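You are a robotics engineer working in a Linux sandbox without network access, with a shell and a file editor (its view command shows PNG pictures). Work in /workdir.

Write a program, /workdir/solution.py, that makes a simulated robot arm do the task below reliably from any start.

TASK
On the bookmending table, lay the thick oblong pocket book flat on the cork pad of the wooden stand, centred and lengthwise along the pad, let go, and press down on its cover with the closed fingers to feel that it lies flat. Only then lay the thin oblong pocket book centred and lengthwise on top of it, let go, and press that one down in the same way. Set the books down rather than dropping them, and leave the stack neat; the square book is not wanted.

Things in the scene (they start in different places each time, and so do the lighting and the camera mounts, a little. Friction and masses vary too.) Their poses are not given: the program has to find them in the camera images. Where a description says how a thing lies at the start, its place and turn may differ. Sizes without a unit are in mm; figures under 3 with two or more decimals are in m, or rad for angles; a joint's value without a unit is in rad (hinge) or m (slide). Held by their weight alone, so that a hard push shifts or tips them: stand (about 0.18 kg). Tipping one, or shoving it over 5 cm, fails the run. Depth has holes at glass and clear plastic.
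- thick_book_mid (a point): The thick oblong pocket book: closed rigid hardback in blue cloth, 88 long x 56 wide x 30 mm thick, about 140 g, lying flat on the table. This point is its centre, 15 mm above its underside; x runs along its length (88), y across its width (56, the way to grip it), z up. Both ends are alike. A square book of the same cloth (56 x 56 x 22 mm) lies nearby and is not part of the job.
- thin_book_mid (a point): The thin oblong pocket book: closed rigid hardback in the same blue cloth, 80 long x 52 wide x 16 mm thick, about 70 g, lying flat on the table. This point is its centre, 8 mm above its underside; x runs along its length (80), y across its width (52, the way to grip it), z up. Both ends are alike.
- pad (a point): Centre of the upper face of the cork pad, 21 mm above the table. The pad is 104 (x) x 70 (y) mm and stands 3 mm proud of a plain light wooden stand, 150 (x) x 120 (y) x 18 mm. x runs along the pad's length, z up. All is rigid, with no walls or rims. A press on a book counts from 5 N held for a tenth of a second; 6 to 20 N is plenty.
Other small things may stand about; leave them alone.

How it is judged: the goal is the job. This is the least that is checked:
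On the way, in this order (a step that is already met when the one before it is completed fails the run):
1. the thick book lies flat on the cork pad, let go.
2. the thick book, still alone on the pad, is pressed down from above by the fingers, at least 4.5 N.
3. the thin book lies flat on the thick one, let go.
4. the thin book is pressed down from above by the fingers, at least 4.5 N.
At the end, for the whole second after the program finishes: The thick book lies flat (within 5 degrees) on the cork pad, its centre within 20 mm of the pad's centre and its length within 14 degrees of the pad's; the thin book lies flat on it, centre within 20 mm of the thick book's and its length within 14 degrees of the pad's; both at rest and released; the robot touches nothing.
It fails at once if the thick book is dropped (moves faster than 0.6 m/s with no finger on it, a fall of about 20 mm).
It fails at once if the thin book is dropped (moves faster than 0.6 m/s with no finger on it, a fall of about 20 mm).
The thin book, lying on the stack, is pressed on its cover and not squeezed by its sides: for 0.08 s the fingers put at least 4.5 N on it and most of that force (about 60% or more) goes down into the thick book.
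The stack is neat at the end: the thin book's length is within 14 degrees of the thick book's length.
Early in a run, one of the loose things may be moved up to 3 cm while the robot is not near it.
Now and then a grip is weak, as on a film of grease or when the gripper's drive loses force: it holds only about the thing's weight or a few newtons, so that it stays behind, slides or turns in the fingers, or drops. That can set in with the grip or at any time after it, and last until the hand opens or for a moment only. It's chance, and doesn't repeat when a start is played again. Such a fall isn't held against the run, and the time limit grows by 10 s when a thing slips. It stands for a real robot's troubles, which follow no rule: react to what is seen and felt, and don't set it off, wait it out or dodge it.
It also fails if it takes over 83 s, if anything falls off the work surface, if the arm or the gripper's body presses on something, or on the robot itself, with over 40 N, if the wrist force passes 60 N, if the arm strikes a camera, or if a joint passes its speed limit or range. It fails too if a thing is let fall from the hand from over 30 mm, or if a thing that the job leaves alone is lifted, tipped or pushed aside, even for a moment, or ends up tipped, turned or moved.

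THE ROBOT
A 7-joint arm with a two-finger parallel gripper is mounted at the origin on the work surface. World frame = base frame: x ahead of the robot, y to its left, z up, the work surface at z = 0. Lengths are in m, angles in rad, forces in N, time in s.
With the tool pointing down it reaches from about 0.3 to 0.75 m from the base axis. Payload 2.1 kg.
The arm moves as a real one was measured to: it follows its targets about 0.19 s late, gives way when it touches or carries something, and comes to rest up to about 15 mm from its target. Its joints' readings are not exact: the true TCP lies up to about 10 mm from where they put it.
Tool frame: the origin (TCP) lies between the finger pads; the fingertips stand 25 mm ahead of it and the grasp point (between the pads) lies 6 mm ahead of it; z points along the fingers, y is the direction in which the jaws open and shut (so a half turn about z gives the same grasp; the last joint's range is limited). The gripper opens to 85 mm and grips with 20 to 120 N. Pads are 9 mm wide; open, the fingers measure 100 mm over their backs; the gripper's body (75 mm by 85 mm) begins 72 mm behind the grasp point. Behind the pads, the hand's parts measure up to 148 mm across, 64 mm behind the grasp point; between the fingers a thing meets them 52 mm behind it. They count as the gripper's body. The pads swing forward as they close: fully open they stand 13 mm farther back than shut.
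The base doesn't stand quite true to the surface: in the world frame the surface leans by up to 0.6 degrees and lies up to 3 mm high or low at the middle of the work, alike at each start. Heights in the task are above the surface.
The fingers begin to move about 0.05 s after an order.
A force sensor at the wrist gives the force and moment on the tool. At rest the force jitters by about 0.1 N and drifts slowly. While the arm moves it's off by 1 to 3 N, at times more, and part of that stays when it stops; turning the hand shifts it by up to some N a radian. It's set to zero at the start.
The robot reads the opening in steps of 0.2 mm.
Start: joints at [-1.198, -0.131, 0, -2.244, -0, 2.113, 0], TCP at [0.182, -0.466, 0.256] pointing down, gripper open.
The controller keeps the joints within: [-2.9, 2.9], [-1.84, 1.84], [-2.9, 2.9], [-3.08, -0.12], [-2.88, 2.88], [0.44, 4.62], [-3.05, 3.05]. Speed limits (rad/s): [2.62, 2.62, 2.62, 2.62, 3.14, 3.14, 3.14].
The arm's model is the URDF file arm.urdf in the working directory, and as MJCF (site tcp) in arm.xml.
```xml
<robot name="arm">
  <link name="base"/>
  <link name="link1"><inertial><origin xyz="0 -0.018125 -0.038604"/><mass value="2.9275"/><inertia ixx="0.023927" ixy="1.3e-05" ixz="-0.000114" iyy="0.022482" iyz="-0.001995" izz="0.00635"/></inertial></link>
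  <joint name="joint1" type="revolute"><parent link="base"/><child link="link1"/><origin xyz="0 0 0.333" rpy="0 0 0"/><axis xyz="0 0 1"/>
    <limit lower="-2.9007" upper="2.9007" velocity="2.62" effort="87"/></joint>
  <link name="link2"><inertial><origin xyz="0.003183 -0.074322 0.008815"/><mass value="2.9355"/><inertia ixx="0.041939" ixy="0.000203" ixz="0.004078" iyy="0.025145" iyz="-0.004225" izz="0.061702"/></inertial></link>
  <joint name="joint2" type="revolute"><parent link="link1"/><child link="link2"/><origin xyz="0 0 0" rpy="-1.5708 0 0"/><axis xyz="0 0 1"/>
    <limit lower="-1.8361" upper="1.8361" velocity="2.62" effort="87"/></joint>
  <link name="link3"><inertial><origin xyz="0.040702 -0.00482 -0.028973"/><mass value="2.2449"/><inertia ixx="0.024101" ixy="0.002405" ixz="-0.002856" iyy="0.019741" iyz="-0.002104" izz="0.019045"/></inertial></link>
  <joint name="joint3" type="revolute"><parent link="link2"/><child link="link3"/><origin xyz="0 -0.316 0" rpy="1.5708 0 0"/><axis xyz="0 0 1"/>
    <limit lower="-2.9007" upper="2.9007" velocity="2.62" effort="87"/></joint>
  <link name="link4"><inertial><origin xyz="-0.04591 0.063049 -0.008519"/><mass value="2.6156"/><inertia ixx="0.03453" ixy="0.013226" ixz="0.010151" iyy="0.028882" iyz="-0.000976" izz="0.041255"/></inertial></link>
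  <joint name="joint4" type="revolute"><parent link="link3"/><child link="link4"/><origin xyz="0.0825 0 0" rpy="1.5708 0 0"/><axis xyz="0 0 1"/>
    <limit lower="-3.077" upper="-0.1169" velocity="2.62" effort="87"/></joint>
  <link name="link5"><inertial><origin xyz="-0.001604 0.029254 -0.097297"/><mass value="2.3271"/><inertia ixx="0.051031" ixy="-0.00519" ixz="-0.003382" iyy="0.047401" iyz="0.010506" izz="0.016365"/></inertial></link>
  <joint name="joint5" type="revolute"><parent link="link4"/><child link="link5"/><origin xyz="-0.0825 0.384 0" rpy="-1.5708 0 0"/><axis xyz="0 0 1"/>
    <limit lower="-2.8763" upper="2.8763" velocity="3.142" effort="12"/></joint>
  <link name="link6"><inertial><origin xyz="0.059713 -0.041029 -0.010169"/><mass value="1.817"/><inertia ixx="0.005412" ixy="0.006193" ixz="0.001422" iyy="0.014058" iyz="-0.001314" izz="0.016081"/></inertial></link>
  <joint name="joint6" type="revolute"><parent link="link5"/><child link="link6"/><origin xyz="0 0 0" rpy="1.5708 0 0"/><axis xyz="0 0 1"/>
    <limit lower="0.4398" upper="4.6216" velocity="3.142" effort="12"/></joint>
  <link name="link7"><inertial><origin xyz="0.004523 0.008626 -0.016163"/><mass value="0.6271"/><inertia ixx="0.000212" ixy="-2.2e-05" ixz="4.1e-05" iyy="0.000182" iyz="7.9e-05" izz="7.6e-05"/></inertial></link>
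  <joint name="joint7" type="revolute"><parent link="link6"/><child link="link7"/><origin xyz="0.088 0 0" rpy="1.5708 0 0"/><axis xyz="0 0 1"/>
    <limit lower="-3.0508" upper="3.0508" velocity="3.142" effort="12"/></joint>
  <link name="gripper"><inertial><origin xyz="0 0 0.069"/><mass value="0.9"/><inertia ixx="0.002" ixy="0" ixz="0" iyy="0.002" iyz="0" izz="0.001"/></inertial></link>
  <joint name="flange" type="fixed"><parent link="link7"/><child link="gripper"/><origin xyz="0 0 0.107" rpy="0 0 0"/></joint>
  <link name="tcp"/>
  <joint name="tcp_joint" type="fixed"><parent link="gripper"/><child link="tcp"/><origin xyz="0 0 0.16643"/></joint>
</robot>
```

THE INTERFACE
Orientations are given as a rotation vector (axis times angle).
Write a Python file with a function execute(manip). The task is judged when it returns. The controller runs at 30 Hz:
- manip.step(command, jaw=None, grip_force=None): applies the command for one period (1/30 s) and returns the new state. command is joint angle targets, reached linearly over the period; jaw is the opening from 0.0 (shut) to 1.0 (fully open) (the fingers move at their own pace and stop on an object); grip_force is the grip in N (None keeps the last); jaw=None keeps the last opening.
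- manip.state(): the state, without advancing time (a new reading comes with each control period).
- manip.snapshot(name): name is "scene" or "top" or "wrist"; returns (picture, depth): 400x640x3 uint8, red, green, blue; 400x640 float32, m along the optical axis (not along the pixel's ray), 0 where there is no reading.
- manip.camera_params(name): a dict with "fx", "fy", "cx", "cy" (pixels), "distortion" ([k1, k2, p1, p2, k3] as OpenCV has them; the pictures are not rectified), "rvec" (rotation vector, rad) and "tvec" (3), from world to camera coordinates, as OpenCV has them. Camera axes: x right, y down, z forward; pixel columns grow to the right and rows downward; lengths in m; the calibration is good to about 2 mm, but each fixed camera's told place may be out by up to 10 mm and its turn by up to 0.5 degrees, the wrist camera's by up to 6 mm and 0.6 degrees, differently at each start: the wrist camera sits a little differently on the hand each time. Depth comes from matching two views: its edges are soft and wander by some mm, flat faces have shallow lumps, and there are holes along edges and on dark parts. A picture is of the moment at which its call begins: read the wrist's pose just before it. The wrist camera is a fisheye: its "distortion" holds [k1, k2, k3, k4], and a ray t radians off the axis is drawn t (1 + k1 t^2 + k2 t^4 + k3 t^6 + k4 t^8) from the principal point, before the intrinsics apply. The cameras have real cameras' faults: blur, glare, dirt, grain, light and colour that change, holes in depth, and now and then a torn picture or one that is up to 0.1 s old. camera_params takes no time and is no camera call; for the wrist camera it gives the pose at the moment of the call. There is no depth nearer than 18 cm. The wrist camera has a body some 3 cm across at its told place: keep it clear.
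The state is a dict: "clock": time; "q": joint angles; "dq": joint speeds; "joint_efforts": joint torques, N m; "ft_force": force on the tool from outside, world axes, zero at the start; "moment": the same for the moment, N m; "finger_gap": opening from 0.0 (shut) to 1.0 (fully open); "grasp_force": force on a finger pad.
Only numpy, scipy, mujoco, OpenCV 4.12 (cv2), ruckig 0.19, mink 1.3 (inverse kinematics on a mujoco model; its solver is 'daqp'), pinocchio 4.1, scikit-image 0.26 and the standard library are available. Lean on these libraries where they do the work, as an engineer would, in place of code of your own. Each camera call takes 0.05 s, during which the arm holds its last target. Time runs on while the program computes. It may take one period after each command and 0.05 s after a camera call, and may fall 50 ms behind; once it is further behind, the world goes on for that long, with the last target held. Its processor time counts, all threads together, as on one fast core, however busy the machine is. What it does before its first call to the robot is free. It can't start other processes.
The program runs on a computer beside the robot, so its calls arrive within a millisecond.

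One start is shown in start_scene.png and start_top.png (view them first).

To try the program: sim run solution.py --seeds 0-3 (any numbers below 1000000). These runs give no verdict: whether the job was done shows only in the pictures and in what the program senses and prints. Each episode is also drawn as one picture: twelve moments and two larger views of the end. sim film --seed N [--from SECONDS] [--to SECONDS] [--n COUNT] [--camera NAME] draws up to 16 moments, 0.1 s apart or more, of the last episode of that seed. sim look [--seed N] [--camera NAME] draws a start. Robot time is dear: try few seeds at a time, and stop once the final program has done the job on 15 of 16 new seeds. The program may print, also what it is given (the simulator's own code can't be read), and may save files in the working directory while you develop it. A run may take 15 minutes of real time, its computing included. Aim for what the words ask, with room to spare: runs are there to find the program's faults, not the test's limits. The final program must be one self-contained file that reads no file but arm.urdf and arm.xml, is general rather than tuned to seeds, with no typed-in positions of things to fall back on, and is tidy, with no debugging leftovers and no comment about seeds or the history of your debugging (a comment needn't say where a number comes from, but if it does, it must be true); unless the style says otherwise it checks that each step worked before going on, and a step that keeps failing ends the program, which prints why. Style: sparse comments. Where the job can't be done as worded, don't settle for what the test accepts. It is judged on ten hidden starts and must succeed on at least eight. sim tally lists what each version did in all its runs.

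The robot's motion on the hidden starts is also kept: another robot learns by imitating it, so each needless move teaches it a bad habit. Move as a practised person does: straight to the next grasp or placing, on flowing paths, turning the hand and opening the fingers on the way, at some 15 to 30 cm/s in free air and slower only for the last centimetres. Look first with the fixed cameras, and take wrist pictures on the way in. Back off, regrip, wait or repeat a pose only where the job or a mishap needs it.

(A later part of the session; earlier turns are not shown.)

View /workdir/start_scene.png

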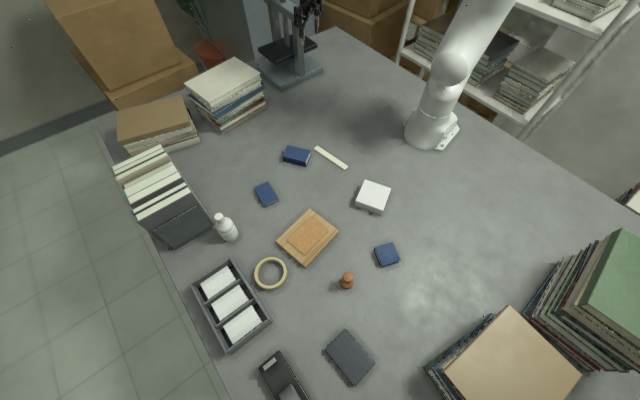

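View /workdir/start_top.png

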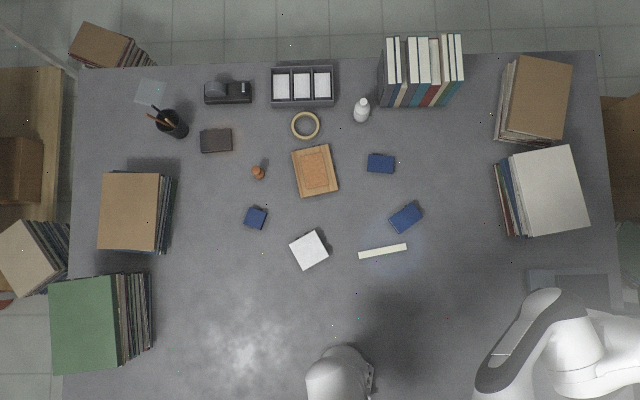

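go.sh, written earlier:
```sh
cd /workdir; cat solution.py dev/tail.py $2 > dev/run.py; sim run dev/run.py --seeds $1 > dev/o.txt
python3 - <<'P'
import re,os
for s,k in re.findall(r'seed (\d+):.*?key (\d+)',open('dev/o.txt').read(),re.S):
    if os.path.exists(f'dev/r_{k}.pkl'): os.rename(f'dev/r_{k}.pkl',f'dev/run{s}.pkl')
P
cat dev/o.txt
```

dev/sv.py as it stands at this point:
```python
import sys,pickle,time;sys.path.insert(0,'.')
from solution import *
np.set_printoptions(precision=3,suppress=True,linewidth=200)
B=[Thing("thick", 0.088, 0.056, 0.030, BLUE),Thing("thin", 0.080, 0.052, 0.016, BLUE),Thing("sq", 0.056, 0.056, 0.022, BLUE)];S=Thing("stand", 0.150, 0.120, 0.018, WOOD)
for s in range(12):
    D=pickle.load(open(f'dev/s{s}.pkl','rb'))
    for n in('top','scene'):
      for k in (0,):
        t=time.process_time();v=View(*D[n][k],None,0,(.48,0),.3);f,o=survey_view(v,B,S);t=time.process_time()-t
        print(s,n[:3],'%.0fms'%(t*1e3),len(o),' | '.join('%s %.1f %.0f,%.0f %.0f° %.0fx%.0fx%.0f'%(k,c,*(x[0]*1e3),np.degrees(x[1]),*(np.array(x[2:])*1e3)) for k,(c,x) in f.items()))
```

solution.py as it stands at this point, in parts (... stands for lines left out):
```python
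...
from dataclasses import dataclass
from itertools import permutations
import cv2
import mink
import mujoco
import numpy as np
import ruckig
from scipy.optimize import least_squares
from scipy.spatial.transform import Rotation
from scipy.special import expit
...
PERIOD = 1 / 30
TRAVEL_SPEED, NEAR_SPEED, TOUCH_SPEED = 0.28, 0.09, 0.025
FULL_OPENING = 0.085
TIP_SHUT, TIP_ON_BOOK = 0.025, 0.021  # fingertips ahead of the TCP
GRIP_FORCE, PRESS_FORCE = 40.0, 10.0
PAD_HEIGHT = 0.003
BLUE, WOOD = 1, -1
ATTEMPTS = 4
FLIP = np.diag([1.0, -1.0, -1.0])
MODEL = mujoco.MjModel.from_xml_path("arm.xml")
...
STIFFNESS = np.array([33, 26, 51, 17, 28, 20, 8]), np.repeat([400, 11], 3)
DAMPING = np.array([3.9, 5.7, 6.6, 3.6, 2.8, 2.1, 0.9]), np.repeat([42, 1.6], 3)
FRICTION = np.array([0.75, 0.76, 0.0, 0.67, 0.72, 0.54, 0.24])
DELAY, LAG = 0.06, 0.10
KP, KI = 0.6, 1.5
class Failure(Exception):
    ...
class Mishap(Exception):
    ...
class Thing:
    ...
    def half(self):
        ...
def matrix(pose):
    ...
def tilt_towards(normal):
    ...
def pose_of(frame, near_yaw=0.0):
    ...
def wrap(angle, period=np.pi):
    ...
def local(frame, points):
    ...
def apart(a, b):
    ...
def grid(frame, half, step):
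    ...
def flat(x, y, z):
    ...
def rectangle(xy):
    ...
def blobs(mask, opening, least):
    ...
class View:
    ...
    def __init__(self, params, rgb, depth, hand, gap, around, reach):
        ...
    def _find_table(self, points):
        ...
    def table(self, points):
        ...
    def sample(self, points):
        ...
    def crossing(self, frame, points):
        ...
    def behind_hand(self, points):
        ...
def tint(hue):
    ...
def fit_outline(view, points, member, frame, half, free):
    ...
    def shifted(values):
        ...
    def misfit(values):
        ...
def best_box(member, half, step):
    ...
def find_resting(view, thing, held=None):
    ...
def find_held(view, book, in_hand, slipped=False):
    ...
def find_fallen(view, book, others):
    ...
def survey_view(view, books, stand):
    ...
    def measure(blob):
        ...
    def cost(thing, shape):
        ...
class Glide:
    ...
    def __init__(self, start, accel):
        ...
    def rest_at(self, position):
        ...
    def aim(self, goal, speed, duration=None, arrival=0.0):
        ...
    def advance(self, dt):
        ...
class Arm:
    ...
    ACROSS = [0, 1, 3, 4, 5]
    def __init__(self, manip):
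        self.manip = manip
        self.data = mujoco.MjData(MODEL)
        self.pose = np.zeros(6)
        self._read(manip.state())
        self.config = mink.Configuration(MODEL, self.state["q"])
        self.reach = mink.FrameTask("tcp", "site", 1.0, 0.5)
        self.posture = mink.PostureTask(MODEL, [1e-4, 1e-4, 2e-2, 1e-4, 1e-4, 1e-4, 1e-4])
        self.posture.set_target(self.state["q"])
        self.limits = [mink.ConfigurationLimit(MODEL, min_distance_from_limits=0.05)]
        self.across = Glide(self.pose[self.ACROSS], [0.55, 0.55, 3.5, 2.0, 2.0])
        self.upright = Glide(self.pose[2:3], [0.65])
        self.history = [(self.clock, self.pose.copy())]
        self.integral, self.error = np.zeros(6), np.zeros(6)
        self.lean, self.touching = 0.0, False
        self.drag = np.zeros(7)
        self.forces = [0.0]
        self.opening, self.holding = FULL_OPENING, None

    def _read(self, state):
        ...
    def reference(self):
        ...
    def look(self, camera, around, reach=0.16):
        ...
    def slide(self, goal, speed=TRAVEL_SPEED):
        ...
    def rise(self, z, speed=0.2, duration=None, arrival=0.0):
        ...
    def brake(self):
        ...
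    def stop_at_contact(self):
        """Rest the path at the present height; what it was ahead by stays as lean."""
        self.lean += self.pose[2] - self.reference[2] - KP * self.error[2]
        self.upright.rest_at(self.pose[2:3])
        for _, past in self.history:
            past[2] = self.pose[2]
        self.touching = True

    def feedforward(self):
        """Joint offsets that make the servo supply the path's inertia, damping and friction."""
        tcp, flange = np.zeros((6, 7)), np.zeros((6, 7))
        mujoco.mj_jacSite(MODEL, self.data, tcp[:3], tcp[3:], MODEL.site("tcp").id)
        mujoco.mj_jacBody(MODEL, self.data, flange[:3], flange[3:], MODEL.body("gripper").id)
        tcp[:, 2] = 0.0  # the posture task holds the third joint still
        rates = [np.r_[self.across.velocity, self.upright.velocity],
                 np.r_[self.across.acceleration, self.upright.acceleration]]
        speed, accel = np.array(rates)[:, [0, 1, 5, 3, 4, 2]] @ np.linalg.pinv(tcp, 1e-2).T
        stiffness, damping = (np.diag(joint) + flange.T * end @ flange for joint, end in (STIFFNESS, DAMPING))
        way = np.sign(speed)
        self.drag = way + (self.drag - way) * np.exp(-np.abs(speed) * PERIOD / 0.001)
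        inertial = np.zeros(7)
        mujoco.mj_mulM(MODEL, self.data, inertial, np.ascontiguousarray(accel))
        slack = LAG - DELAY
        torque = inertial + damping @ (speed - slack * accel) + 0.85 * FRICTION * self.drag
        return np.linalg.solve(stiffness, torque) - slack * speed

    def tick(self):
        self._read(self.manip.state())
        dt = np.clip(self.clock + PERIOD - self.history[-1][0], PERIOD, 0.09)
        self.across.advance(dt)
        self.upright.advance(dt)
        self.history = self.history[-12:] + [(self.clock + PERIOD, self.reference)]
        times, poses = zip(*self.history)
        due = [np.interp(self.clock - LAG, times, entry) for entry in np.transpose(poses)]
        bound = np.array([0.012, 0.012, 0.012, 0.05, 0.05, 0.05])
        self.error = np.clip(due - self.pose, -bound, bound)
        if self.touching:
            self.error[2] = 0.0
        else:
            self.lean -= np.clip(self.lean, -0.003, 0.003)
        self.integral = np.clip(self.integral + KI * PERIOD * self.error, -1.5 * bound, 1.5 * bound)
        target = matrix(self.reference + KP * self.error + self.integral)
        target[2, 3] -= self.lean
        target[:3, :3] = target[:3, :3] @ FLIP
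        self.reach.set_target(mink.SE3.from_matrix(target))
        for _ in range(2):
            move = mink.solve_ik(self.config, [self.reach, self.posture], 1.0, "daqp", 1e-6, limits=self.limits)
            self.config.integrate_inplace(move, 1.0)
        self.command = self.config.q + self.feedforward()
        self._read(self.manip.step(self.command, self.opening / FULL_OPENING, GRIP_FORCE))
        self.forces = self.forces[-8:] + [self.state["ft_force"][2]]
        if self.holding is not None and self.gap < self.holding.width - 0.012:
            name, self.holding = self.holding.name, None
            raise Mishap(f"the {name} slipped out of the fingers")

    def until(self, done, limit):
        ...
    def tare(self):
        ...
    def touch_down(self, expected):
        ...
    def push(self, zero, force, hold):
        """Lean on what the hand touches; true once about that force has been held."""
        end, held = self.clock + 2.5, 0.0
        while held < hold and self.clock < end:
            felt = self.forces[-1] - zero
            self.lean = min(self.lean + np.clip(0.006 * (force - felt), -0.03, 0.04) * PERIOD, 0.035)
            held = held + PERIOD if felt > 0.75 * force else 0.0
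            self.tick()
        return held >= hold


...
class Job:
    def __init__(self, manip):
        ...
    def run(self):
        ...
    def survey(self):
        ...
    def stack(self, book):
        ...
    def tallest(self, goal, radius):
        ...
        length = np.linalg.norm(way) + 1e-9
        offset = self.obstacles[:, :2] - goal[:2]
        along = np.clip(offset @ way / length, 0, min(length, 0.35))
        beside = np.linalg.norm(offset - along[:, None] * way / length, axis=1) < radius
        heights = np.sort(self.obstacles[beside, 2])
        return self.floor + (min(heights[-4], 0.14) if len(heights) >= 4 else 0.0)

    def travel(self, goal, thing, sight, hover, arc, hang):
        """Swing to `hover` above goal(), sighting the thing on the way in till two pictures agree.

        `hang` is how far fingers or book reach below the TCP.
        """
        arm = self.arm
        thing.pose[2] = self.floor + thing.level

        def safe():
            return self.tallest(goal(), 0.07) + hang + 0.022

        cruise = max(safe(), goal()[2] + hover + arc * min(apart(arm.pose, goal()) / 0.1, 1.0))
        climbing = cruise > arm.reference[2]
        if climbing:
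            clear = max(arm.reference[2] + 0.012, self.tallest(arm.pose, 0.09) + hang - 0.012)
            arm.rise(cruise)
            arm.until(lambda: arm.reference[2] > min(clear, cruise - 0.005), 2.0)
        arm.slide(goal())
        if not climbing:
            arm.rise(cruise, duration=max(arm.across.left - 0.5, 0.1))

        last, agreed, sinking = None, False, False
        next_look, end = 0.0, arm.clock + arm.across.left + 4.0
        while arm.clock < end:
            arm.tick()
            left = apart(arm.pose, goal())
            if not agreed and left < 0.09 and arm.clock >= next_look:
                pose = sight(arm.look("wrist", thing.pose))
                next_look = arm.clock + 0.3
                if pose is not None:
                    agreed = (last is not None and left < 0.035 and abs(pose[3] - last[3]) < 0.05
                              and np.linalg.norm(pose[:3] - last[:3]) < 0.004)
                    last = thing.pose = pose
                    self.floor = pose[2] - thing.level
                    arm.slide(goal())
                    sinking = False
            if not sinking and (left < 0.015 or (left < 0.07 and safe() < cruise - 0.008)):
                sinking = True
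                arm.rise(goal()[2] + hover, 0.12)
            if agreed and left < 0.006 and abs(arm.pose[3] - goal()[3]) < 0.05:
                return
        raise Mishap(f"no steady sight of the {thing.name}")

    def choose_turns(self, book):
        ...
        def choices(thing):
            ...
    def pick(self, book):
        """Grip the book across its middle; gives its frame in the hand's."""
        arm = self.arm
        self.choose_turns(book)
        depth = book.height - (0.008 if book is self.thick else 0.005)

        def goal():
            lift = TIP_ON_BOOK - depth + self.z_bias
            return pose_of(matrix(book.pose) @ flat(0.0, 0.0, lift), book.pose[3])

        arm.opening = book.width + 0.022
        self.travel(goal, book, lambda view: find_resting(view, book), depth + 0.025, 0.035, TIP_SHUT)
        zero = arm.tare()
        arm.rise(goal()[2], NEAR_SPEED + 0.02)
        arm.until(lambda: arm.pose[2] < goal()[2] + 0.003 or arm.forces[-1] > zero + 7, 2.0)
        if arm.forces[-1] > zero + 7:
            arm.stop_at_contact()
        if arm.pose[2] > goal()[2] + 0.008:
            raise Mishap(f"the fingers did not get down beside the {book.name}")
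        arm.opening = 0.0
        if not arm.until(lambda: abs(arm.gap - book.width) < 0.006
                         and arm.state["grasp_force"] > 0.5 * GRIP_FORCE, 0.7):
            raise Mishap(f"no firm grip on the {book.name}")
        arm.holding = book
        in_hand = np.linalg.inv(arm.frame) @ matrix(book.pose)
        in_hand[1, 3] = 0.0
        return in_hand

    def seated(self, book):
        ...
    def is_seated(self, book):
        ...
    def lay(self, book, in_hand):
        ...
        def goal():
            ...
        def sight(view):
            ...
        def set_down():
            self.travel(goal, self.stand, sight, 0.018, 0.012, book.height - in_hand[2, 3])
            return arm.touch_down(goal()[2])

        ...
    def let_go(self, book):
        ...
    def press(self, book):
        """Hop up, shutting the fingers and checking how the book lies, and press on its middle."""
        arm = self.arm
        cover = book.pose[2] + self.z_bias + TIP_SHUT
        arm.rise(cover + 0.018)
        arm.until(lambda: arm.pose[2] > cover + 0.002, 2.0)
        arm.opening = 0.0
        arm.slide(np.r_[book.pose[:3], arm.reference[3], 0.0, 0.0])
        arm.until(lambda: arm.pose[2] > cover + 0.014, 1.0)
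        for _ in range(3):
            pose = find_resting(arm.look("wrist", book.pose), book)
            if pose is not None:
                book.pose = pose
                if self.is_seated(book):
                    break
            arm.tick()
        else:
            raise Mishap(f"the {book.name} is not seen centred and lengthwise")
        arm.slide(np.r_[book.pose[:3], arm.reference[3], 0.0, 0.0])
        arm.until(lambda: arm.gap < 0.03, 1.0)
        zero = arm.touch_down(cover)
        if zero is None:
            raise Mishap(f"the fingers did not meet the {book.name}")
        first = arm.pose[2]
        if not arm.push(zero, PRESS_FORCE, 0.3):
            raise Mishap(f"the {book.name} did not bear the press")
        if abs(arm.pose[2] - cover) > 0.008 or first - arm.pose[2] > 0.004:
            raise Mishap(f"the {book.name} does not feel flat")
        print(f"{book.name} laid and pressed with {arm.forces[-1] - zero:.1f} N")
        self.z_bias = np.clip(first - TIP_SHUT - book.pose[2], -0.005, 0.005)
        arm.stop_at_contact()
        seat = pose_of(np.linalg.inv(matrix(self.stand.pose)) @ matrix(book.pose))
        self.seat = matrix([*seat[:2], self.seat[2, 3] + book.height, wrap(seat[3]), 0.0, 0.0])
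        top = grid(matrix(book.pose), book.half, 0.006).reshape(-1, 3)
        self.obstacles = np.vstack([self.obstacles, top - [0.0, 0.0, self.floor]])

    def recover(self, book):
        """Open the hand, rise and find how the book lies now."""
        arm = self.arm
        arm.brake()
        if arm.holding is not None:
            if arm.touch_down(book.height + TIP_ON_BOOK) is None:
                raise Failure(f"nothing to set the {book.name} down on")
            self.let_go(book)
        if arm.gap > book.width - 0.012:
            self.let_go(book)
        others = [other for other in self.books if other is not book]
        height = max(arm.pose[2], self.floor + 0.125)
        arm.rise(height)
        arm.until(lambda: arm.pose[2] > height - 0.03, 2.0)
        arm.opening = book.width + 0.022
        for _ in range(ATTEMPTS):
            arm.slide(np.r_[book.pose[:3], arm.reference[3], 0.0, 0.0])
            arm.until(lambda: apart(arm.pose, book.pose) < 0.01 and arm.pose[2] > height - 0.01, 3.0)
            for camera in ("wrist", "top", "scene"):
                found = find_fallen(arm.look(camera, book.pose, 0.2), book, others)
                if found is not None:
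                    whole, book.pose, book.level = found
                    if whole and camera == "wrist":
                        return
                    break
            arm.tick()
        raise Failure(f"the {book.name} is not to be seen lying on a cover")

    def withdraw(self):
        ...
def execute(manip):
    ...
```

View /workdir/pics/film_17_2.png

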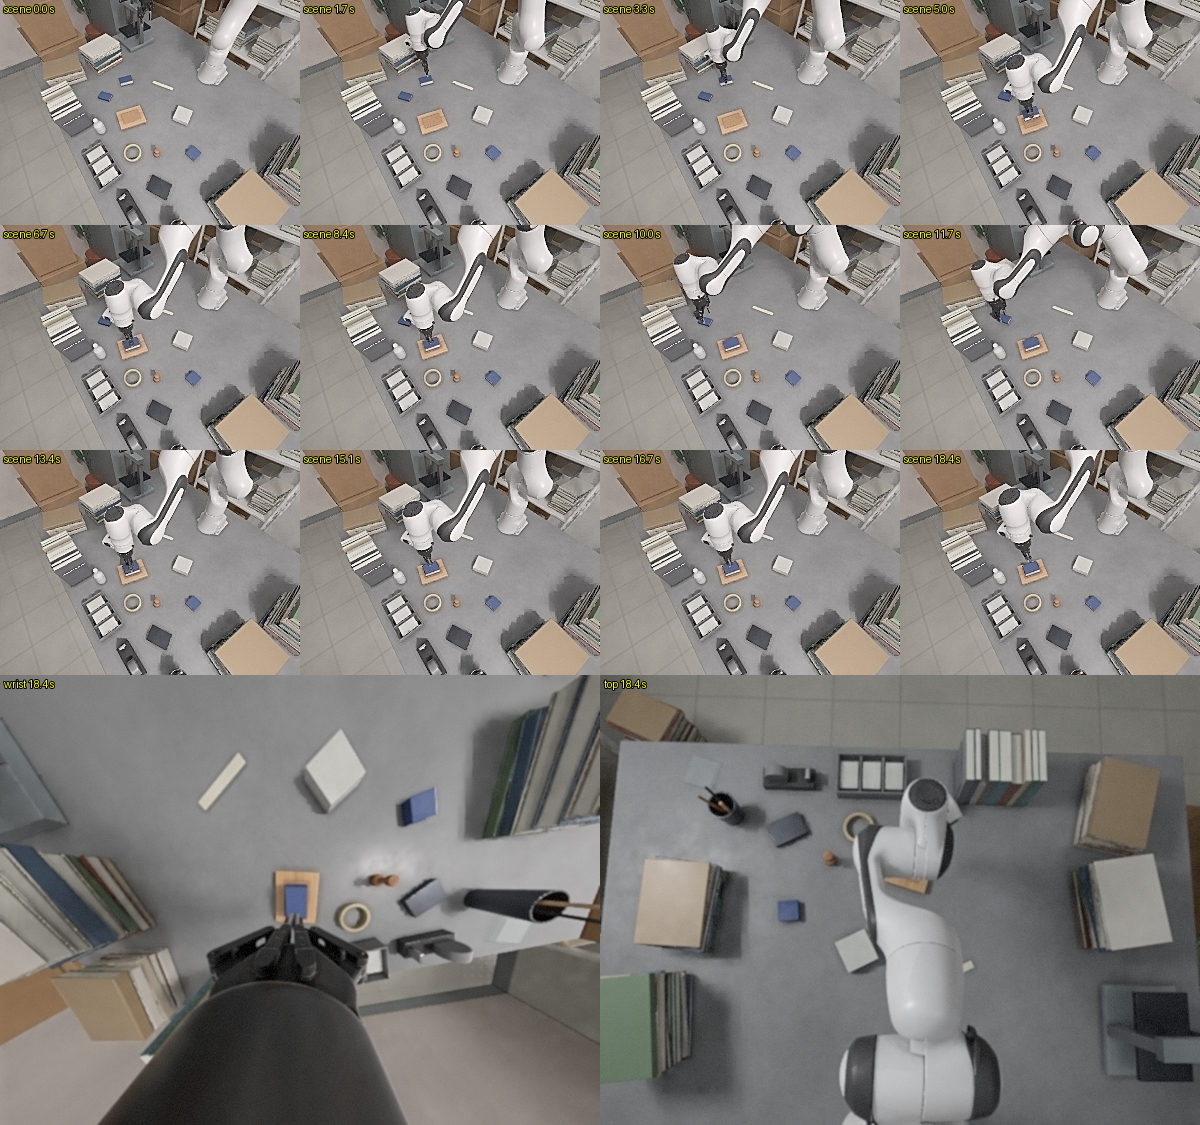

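```bash
cd /workdir; cat > dev/p3.py <<'E'
s=open('solution.py').read()
def rep(a,b):
    global s
    assert s.count(a)==1,(s.count(a),a);s=s.replace(a,b)
rep('''        """Rest the path at the present height; what it was ahead by stays as lean."""
        self.lean += self.pose[2] - self.reference[2] - KP * self.error[2]
''','')
rep('''        self.lean, self.touching = 0.0, False
''','''        self.lean, self.touching = 0.0, False  # lean: downward force, N
''')
rep('''        tcp[:, 2] = 0.0  # the posture task holds the third joint still
''','''        leaning = -self.lean * tcp[2]
        tcp[:, 2] = 0.0  # the posture task holds the third joint still
''')
rep("+ 0.85 * FRICTION * self.drag","+ 0.85 * FRICTION * self.drag + leaning")
rep("inertia, damping and friction.","inertia, damping and friction, and the lean.")
rep("self.lean -= np.clip(self.lean, -0.003, 0.003)","self.lean = max(self.lean - 3.0, 0.0)")
rep('''        target[2, 3] -= self.lean
''','')
rep('''        end, held = self.clock + 2.5, 0.0
''','''        end, held = self.clock + 2.5, 0.0
        self.lean = 0.6 * force
''')
rep("self.lean = min(self.lean + np.clip(0.006 * (force - felt), -0.03, 0.04) * PERIOD, 0.035)","self.lean = np.clip(self.lean + 4.0 * (force - felt) * PERIOD, 0.0, 2.5 * force)")
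rep('''        arm.stop_at_contact()
        seat =''','''        seat =''')
rep('''        self.integral, self.error = np.zeros(6), np.zeros(6)
''','''        self.integral = np.zeros(6)
''')
s=s.replace('self.error','error')
rep("def travel(self, goal, thing, sight, hover, arc, hang):","def travel(self, goal, thing, sight, opening, hover, arc, hang):")
rep('''        arm.slide(goal())
        if not climbing''','''        arm.opening = opening
        arm.slide(goal())
        if not climbing''')
rep('''        arm.opening = book.width + 0.022
        self.travel(goal, book, lambda view: find_resting(view, book), depth + 0.025, 0.035, TIP_SHUT)
''','''        self.travel(goal, book, lambda view: find_resting(view, book), opening=book.width + 0.022,
                    hover=depth + 0.025, arc=0.035, hang=TIP_SHUT)
''')
rep('''self.travel(goal, self.stand, sight, 0.018, 0.012, book.height - in_hand[2, 3])''','''self.travel(goal, self.stand, sight, opening=0.0, hover=0.018, arc=0.012,
                        hang=book.height - in_hand[2, 3])''')
open('solution.py','w').write(s)
E
python3 dev/p3.py; sed -i 's/l\[.lean.\]\*1e3/l["lean"]/' dev/lg.py
cat > dev/cl.py <<'E'
import sys,pickle;sys.path.insert(0,'.')
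from solution import *
ims=[]
for s in (2,7,11,3):
    D=pickle.load(open(f'dev/s{s}.pkl','rb'));v=View(*D['top'][0],None,0,(.48,0),.3)
    _,seen=v.sample(grid(flat(.45,0,0),(.55,.85),.002));p=seen[np.isfinite(seen[...,2])];p=p[p[:,2]<.33]
    H=np.zeros((500,750),np.float32);i=((.95-p[:,0])/.002).astype(int);j=((.75-p[:,1])/.002).astype(int);k=(i>=0)&(i<500)&(j>=0)&(j<750)
    np.maximum.at(H,(i[k],j[k]),p[k,2]);im=cv2.applyColorMap(np.clip(H/.3*255,0,255).astype(np.uint8),cv2.COLORMAP_TURBO)
    for y in np.arange(-.7,.71,.1):cv2.line(im,(int((.75-y)/.002),0),(int((.75-y)/.002),500),(90,90,90));cv2.putText(im,'%.1f'%y,(int((.75-y)/.002),495),0,.4,(255,255,255))
    for x in np.arange(0,.91,.1):cv2.line(im,(0,int((.95-x)/.002)),(750,int((.95-x)/.002)),(90,90,90));cv2.putText(im,'%.1f'%x,(0,int((.95-x)/.002)),0,.4,(255,255,255))
    ims.append(im);print([round(float(H[int((.95-x)/.002),int((.75-y)/.002)]),3) for x,y in((.5,-.6),(.8,-.3),(.5,.6),(.2,.6),(.2,-.55))])
cv2.imwrite('dev/d.png',np.vstack([np.hstack(ims[:2]),np.hstack(ims[2:])]))
E
python3 dev/cl.py; bash dev/go.sh 3-6
```

View /workdir/dev/d.png

```text
[0.147, 0.0, 0.121, 0.212, 0.0]
[0.154, 0.175, 0.119, 0.211, 0.0]
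[0.154, 0.188, 0.117, 0.215, 0.0]
[0.159, 0.174, 0.126, 0.213, 0.0]
seed 3: ran (18.7 s)
  peaks (forces smoothed over 0.04 s; joint_speed as a share of its limit): {'wrist_N': 9.56, 'joint_speed': 0.26}
  printed:
    key 24150
      1.17 resting thick [392.0 -275.5 37.9 | -38.6 -0.0 0.0] 4ms hand [331.7 -324.3 114.3 | -47.0 0.1 0.1]
      1.48 resting thick [393.2 -274.0 38.3 | -39.4 -0.0 0.0] 7ms hand [384.7 -279.5 107.8 | -40.5 -0.1 -0.1]
    2.50 pick done hand [392.7 -273.3 36.6 | -39.6 0.0 0.0] gap 53.3 zb 0.0 [0.8 0.0 1.7 | 0.2 0.0 -0.0]
      4.37 held thick [0.8 -1.7 1.7 | 0.2 0.0 -0.0] 4ms hand [509.4 0.1 89.7 | -17.6 -0.0 0.1]
      4.37 resting stand [547.4 65.5 28.0 | -11.4 -0.0 0.0] 12ms hand [509.4 0.1 89.7 | -17.6 -0.0 0.1]
      4.68 resting stand [547.8 67.5 28.6 | -11.5 -0.0 0.0] 11ms hand [535.2 62.2 91.2 | -13.4 -0.0 0.0]
    5.93 touch_down done hand [548.4 68.0 60.2 | -11.9 -0.0 0.1] gap 53.1 zb 0.0 exp 59.9
      6.80 resting thick [548.4 67.3 61.6 | -11.4 -0.0 0.0] 8ms hand [548.2 68.0 102.1 | -11.8 -0.0 -0.0]
    7.95 touch_down done hand [547.8 67.9 83.2 | -11.7 -0.0 -0.0] gap -0.0 zb 0.0 exp 86.6
    thick book laid and pressed with 9.5 N
    8.38 press done hand [547.6 67.9 82.9 | -11.7 -0.0 0.0] gap -0.0 zb -3.4 
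      9.85 resting thin  [598.4 343.1 28.6 | 50.4 -0.0 0.0] 4ms hand [577.8 264.7 120.2 | 34.6 -0.0 0.0]
      10.17 resting thin  [600.6 345.3 29.1 | 52.3 -0.0 0.0] 4ms hand [588.4 331.3 120.8 | 49.9 -0.0 0.0]
    11.45 pick done hand [601.1 343.9 35.4 | 52.3 -0.0 0.0] gap 48.9 zb -3.4 [0.8 0.0 -6.4 | 0.0 -0.0 -0.0]
      13.18 held thin  [0.8 0.0 -6.4 | 0.0 -0.0 -0.0] 7ms hand [566.0 149.2 125.3 | 9.8 -0.0 0.1]
      13.18 resting stand [549.6 68.9 29.2 | -11.9 -0.0 0.0] 9ms hand [566.0 149.2 125.3 | 9.8 -0.0 0.1]
      13.50 resting stand [549.0 67.9 28.8 | -11.7 -0.0 0.0] 12ms hand [557.4 83.4 122.2 | -4.8 -0.0 0.2]
    14.48 touch_down done hand [548.4 67.2 84.5 | -11.7 -0.0 0.0] gap 48.5 zb -3.4 exp 84.2
      15.28 resting thin  [547.8 66.3 77.6 | -11.5 -0.0 0.0] 4ms hand [550.9 67.6 114.9 | -11.7 -0.0 0.0]
    16.20 touch_down done hand [547.2 67.1 99.3 | -11.7 -0.0 0.0] gap 0.0 zb -3.4 exp 99.4
    thin book laid and pressed with 9.2 N
    16.63 press done hand [547.1 67.1 98.9 | -11.6 -0.0 0.0] gap -0.0 zb -3.3 
seed 4: ran (19.42 s)
  peaks (forces smoothed over 0.04 s; joint_speed as a share of its limit): {'wrist_N': 9.78, 'joint_speed': 0.36}
  printed:
    key 28561
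      1.93 resting thick [632.0 -245.7 33.4 | 35.4 -0.0 0.0] 8ms hand [545.4 -276.3 112.3 | 15.9 -0.1 -0.1]
      2.25 resting thick [634.4 -247.7 33.7 | 33.2 -0.0 0.0] 4ms hand [610.1 -247.2 109.3 | 30.2 -0.0 0.1]
    3.37 pick done hand [634.5 -248.7 32.0 | 33.3 -0.1 0.0] gap 53.9 zb 0.0 [0.5 0.0 1.8 | -0.1 0.1 -0.1]
      5.03 held thick [0.5 -1.4 1.8 | -0.1 0.1 -0.1] 6ms hand [535.6 -26.8 86.9 | 0.3 -0.0 0.1]
      5.03 resting stand [508.5 51.5 19.3 | -12.7 -0.0 0.0] 10ms hand [535.6 -26.8 86.9 | 0.3 -0.0 0.1]
      5.35 resting stand [510.6 44.2 20.2 | -11.7 -0.0 0.0] 12ms hand [510.9 37.0 84.1 | -9.0 -0.1 0.3]
      5.67 resting stand [510.4 45.0 20.3 | -11.6 -0.0 0.0] 8ms hand [509.1 53.0 73.6 | -12.6 -0.1 -0.0]
    6.48 touch_down done hand [509.6 46.0 51.7 | -11.6 -0.1 0.1] gap 53.5 zb 0.0 exp 51.6
      7.32 resting thick [509.6 45.7 53.2 | -10.3 -0.0 0.0] 8ms hand [510.7 46.3 94.1 | -11.5 -0.1 0.0]
    8.17 touch_down done hand [509.7 46.2 82.4 | -11.4 -0.1 0.0] gap -0.0 zb 0.0 exp 78.3
    thick book laid and pressed with 8.5 N
    8.60 press done hand [509.8 46.2 82.3 | -11.4 -0.1 -0.0] gap -0.0 zb 4.1 
      10.43 resting thin  [475.5 -338.9 18.0 | 25.1 -0.0 0.0] 8ms hand [477.6 -244.6 103.4 | 18.2 0.1 0.0]
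      10.75 resting thin  [474.7 -340.0 17.8 | 25.2 -0.0 0.0] 8ms hand [473.3 -314.3 103.4 | 24.1 0.1 0.0]
    11.77 pick done hand [474.4 -340.2 31.7 | 25.2 0.1 0.0] gap 48.9 zb 4.1 [0.4 0.0 -13.9 | -0.1 -0.1 -0.0]
      13.60 held thin  [0.4 -1.7 -13.9 | -0.1 -0.1 -0.0] 4ms hand [500.8 -39.3 113.1 | -2.5 0.1 0.0]
      13.60 resting stand [511.0 42.8 20.1 | -11.2 -0.0 0.0] 10ms hand [500.8 -39.3 113.1 | -2.5 0.1 0.0]
      13.92 resting stand [511.5 44.1 20.3 | -11.5 -0.0 0.0] 12ms hand [504.8 28.2 114.3 | -8.0 0.1 -0.2]
    15.03 touch_down done hand [511.1 47.7 82.3 | -10.3 0.1 -0.1] gap 49.7 zb 4.1 exp 83.3
      15.83 resting thin  [509.2 47.5 69.3 | -9.8 -0.0 0.0] 7ms hand [512.2 47.6 113.6 | -10.3 0.1 0.0]
    16.78 touch_down done hand [509.0 46.3 98.5 | -10.2 -0.0 0.0] gap -0.0 zb 4.1 exp 98.5
    thin book laid and pressed with 9.9 N
    17.35 press done hand [509.1 46.4 98.3 | -10.2 -0.0 0.0] gap -0.0 zb 4.1 
seed 5: ran (20.03 s)
  peaks (forces smoothed over 0.04 s; joint_speed as a share of its limit): {'wrist_N': 10.5, 'joint_speed': 0.32}
  printed:
    key 24635
      1.40 resting thick [495.0 -318.2 34.0 | -93.3 -0.0 0.0] 4ms hand [414.3 -350.2 111.8 | -84.8 0.1 0.1]
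      1.72 resting thick [496.4 -317.2 34.0 | -93.3 -0.0 0.0] 4ms hand [478.0 -322.0 107.1 | -90.0 0.1 0.1]
    2.77 pick done hand [496.3 -316.9 32.4 | -93.4 0.0 0.0] gap 53.7 zb 0.0 [0.3 0.0 1.6 | 0.1 0.1 -0.0]
      4.63 held thick [0.3 0.0 1.6 | 0.1 0.1 -0.0] 6ms hand [596.5 -41.2 90.9 | -26.3 -0.2 -0.0]
      4.63 resting stand [658.8 13.6 24.0 | -8.8 -0.0 0.0] 8ms hand [596.5 -41.2 90.9 | -26.3 -0.2 -0.0]
      4.95 resting stand [657.5 11.8 24.7 | -10.1 -0.0 0.0] 8ms hand [621.2 19.2 86.7 | -9.5 -0.2 0.1]
      5.27 resting stand [657.9 13.0 24.6 | -9.7 -0.0 0.0] 12ms hand [642.2 28.1 75.1 | -7.1 -0.2 -0.1]
    5.98 touch_down done hand [658.7 11.5 63.7 | -9.7 -0.2 0.1] gap 53.1 zb 0.0 exp 56.0
      5.98 held thick [3.6 -0.6 -14.3 | -0.0 0.1 -8.4] 3ms hand [658.7 11.5 63.7 | -9.7 -0.2 0.1]
      6.83 resting thick [658.6 12.9 57.4 | -9.0 -0.0 0.0] 8ms hand [658.4 12.1 96.8 | -9.7 -0.2 -0.0]
    7.75 touch_down done hand [657.5 12.5 84.5 | -9.8 -0.1 0.1] gap -0.0 zb 0.0 exp 82.6
    thick book laid and pressed with 9.8 N
    8.28 press done hand [657.4 12.6 84.2 | -9.8 -0.1 0.1] gap -0.0 zb 2.1 
      10.42 resting thin  [328.7 385.0 20.1 | -50.9 -0.0 0.0] 8ms hand [391.5 304.2 106.6 | -42.2 -0.0 -0.0]
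      10.73 resting thin  [338.5 370.6 20.3 | -49.6 -0.0 0.0] 4ms hand [344.0 361.3 107.0 | -47.9 0.2 -0.2]
      11.05 resting thin  [338.5 371.0 20.2 | -50.0 -0.0 0.0] 7ms hand [330.8 385.6 87.4 | -50.3 0.0 -0.1]
    12.20 pick done hand [338.3 370.4 30.9 | -50.2 -0.0 0.0] gap 49.1 zb 2.1 [-0.4 0.0 -10.6 | 0.2 0.0 0.0]
      14.30 held thin  [-0.4 0.0 -10.6 | 0.2 0.0 0.0] 0ms hand [600.4 77.2 112.1 | -16.4 -0.0 0.0]
      14.30 resting stand None 12ms hand [600.4 77.2 112.1 | -16.4 -0.0 0.0]
      14.62 resting stand [658.8 13.8 24.6 | -9.1 -0.0 0.0] 8ms hand [648.9 24.4 110.4 | -10.1 -0.0 0.1]
      14.93 resting stand [659.4 13.2 24.6 | -9.2 -0.0 0.0] 12ms hand [661.4 11.8 100.3 | -8.7 -0.0 0.1]
    15.65 touch_down done hand [660.3 13.4 84.8 | -8.4 -0.0 0.1] gap 48.5 zb 2.1 exp 84.2
      16.45 resting thin  [658.5 14.1 73.4 | -6.9 -0.0 0.0] 4ms hand [662.4 13.4 115.1 | -8.5 -0.0 -0.1]
    17.40 touch_down done hand [657.9 13.9 100.5 | -8.7 0.0 0.1] gap -0.0 zb 2.1 exp 100.7
    thin book laid and pressed with 9.7 N
    17.97 press done hand [657.8 13.9 100.2 | -8.7 0.0 0.1] gap -0.0 zb 2.1 
seed 6: ran (28.47 s)
  peaks (forces smoothed over 0.04 s; joint_speed as a share of its limit): {'wrist_N': 10.23, 'joint_speed': 0.4}
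  printed:
    key 1686
      1.47 resting thick [510.8 -316.5 41.5 | 16.7 -0.0 0.0] 8ms hand [431.6 -343.1 111.5 | -1.6 0.0 0.1]
      1.78 resting thick [510.7 -314.8 41.7 | 19.1 -0.0 0.0] 7ms hand [494.7 -316.4 107.7 | 14.6 -0.0 0.1]
    2.83 pick done hand [511.1 -314.7 39.7 | 19.3 -0.0 0.1] gap 53.3 zb 0.0 [-0.4 0.0 1.9 | -0.2 0.0 -0.1]
      4.73 held thick [6.7 -9.2 2.0 | -20.2 0.0 -0.1] 8ms hand [563.8 -17.1 95.2 | 0.7 -0.1 -0.1]
      4.73 resting stand [581.8 57.2 30.3 | -5.3 -0.0 0.0] 12ms hand [563.8 -17.1 95.2 | 0.7 -0.1 -0.1]
      5.05 resting stand [582.3 59.1 30.8 | -5.3 -0.0 0.0] 10ms hand [576.7 50.0 93.6 | -2.3 -0.1 -0.0]
    6.30 touch_down done hand [573.4 64.6 62.1 | 14.8 -0.1 0.1] gap 52.9 zb 0.0 exp 61.9
      7.17 resting thick [572.7 65.1 63.9 | 15.3 -0.0 0.0] 4ms hand [575.7 64.9 104.9 | 14.8 -0.1 -0.0]
      7.25 resting thick [573.4 65.3 63.7 | 14.8 -0.0 0.0] 4ms hand [577.3 65.1 108.3 | 14.8 -0.1 -0.1]
      7.33 resting thick [573.8 65.0 63.7 | 14.2 -0.0 0.0] 8ms hand [578.6 65.0 109.4 | 14.9 -0.1 -0.1]
    the thick book is not seen centred and lengthwise (try 1)
      7.98 fallen thick (np.True_, '[574.8 65.1 63.9 | 15.5 -0.0 0.0]', np.float64(0.050982801226098017)) 8ms hand [575.2 64.7 129.7 | 15.1 -0.1 0.1]
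    7.98 recover done hand [575.2 64.7 129.7 | 15.1 -0.1 0.1] gap 78.0 zb 0.0 
      8.07 resting thick [573.6 65.1 63.9 | 15.1 -0.0 0.0] 8ms hand [574.6 66.4 135.5 | 15.1 -0.1 0.1]
      8.38 resting thick [573.8 65.1 63.8 | 14.1 -0.0 0.0] 7ms hand [573.7 66.9 127.8 | 15.5 -0.1 -0.1]
    9.40 pick done hand [572.8 65.4 61.4 | 14.2 -0.1 0.0] gap 53.3 zb 0.0 [0.9 0.0 2.4 | -0.1 0.1 -0.1]
      9.77 resting stand [582.1 59.3 30.8 | -5.4 -0.0 0.0] 8ms hand [572.7 65.3 66.5 | 14.2 -0.1 0.1]
      10.08 resting stand [585.2 57.6 32.9 | -6.8 -0.0 0.0] 8ms hand [577.2 63.0 84.4 | 11.8 -0.1 -0.0]
      10.40 resting stand [582.4 59.2 30.8 | -5.4 -0.0 0.0] 12ms hand [579.0 58.2 81.4 | -2.0 -0.1 0.1]
    11.15 touch_down done hand [580.7 58.2 61.7 | -5.5 -0.2 0.2] gap 53.1 zb 0.0 exp 61.4
      12.02 resting thick [582.0 58.9 63.7 | -4.5 -0.0 0.0] 4ms hand [583.5 58.6 104.8 | -5.5 -0.1 0.0]
    13.23 touch_down done hand [581.6 59.2 83.7 | -5.6 0.2 0.0] gap 0.0 zb 0.0 exp 88.8
    thick book laid and pressed with 9.4 N
    13.73 press done hand [581.4 59.2 83.3 | -5.6 0.2 0.1] gap -0.0 zb -5.0 
      14.97 resting thin  None 4ms hand [611.7 -62.3 110.3 | -45.3 0.2 -0.0]
      15.28 resting thin  [633.3 -157.0 29.3 | -74.6 -0.0 0.0] 8ms hand [627.2 -128.2 109.9 | -67.8 0.1 0.0]
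      15.60 resting thin  [632.9 -157.7 29.1 | -74.4 -0.0 0.0] 8ms hand [636.9 -147.0 83.8 | -73.6 0.1 0.1]
    16.75 pick done hand [631.7 -158.7 32.1 | -74.8 0.1 0.0] gap 49.1 zb -5.0 [-0.6 0.0 -2.9 | 0.4 0.0 -0.1]
      17.98 held thin  [5.1 -8.5 -2.9 | -20.9 0.0 -0.1] 8ms hand [603.4 -25.6 112.4 | -32.7 -0.2 0.2]
      17.98 resting stand [582.4 56.9 30.1 | -5.3 -0.0 0.0] 8ms hand [603.4 -25.6 112.4 | -32.7 -0.2 0.2]
      18.30 resting stand [583.2 58.6 30.6 | -5.1 -0.0 0.0] 12ms hand [593.1 41.2 111.9 | -8.1 -0.3 0.2]
    19.42 touch_down done hand [574.3 64.7 83.0 | 17.3 -0.3 0.1] gap 48.7 zb -5.0 exp 82.6
      20.22 resting thin  [578.6 63.3 84.6 | 8.6 -0.0 0.0] 8ms hand [577.6 65.0 114.4 | 17.2 -0.3 0.0]
      20.30 resting thin  [574.5 64.5 79.8 | 16.2 -0.0 0.0] 4ms hand [578.5 64.2 117.8 | 17.2 -0.3 -0.1]
      20.38 resting thin  [574.7 64.8 79.7 | 16.0 -0.0 0.0] 8ms hand [579.7 61.8 118.9 | 16.9 -0.3 -0.1]
    the thin book is not seen centred and lengthwise (try 1)
      20.93 fallen thin  (np.True_, '[574.6 65.0 79.9 | 16.7 -0.0 0.0]', np.float64(0.06702408095415202)) 8ms hand [576.9 63.1 129.0 | 16.7 -0.2 0.1]
    20.93 recover done hand [576.9 63.1 129.0 | 16.7 -0.2 0.1] gap 72.7 zb -5.0 
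      21.02 resting thin  [573.8 64.4 79.9 | 15.4 -0.0 0.0] 8ms hand [575.9 64.2 133.1 | 16.7 -0.2 0.1]
      21.33 resting thin  [574.5 64.5 80.0 | 15.8 -0.0 0.0] 8ms hand [574.0 65.1 130.7 | 15.7 -0.1 -0.0]
    22.38 pick done hand [573.6 65.1 83.2 | 15.7 0.0 0.1] gap 49.1 zb -5.0 [0.7 0.0 -3.3 | 0.1 -0.0 -0.1]
      22.75 resting stand [582.6 59.0 30.9 | -5.5 -0.0 0.0] 8ms hand [574.0 65.0 89.5 | 15.7 0.0 0.0]
      23.07 resting stand [583.2 58.9 30.9 | -5.4 -0.0 0.0] 8ms hand [578.3 62.8 103.5 | 13.5 0.1 -0.1]
    24.15 touch_down done hand [581.8 58.4 83.4 | -4.9 0.2 0.2] gap 48.5 zb -5.0 exp 83.2
      24.95 resting thin  [582.7 59.2 79.8 | -3.4 -0.0 0.0] 8ms hand [583.6 58.8 114.4 | -4.9 0.2 0.1]
    25.90 touch_down done hand [581.7 59.4 99.8 | -4.8 0.2 0.1] gap 0.0 zb -5.0 exp 99.9
    thin book laid and pressed with 9.8 N
    26.40 press done hand [581.5 59.4 99.3 | -4.8 0.2 0.1] gap -0.0 zb -5.0 
seed 3 drawn, picture: /workdir/pics/film_21_3.png
seed 4 drawn, picture: /workdir/pics/film_21_4.png
seed 5 drawn, picture: /workdir/pics/film_21_5.png
seed 6 drawn, picture: /workdir/pics/film_21_6.png
4 run
```

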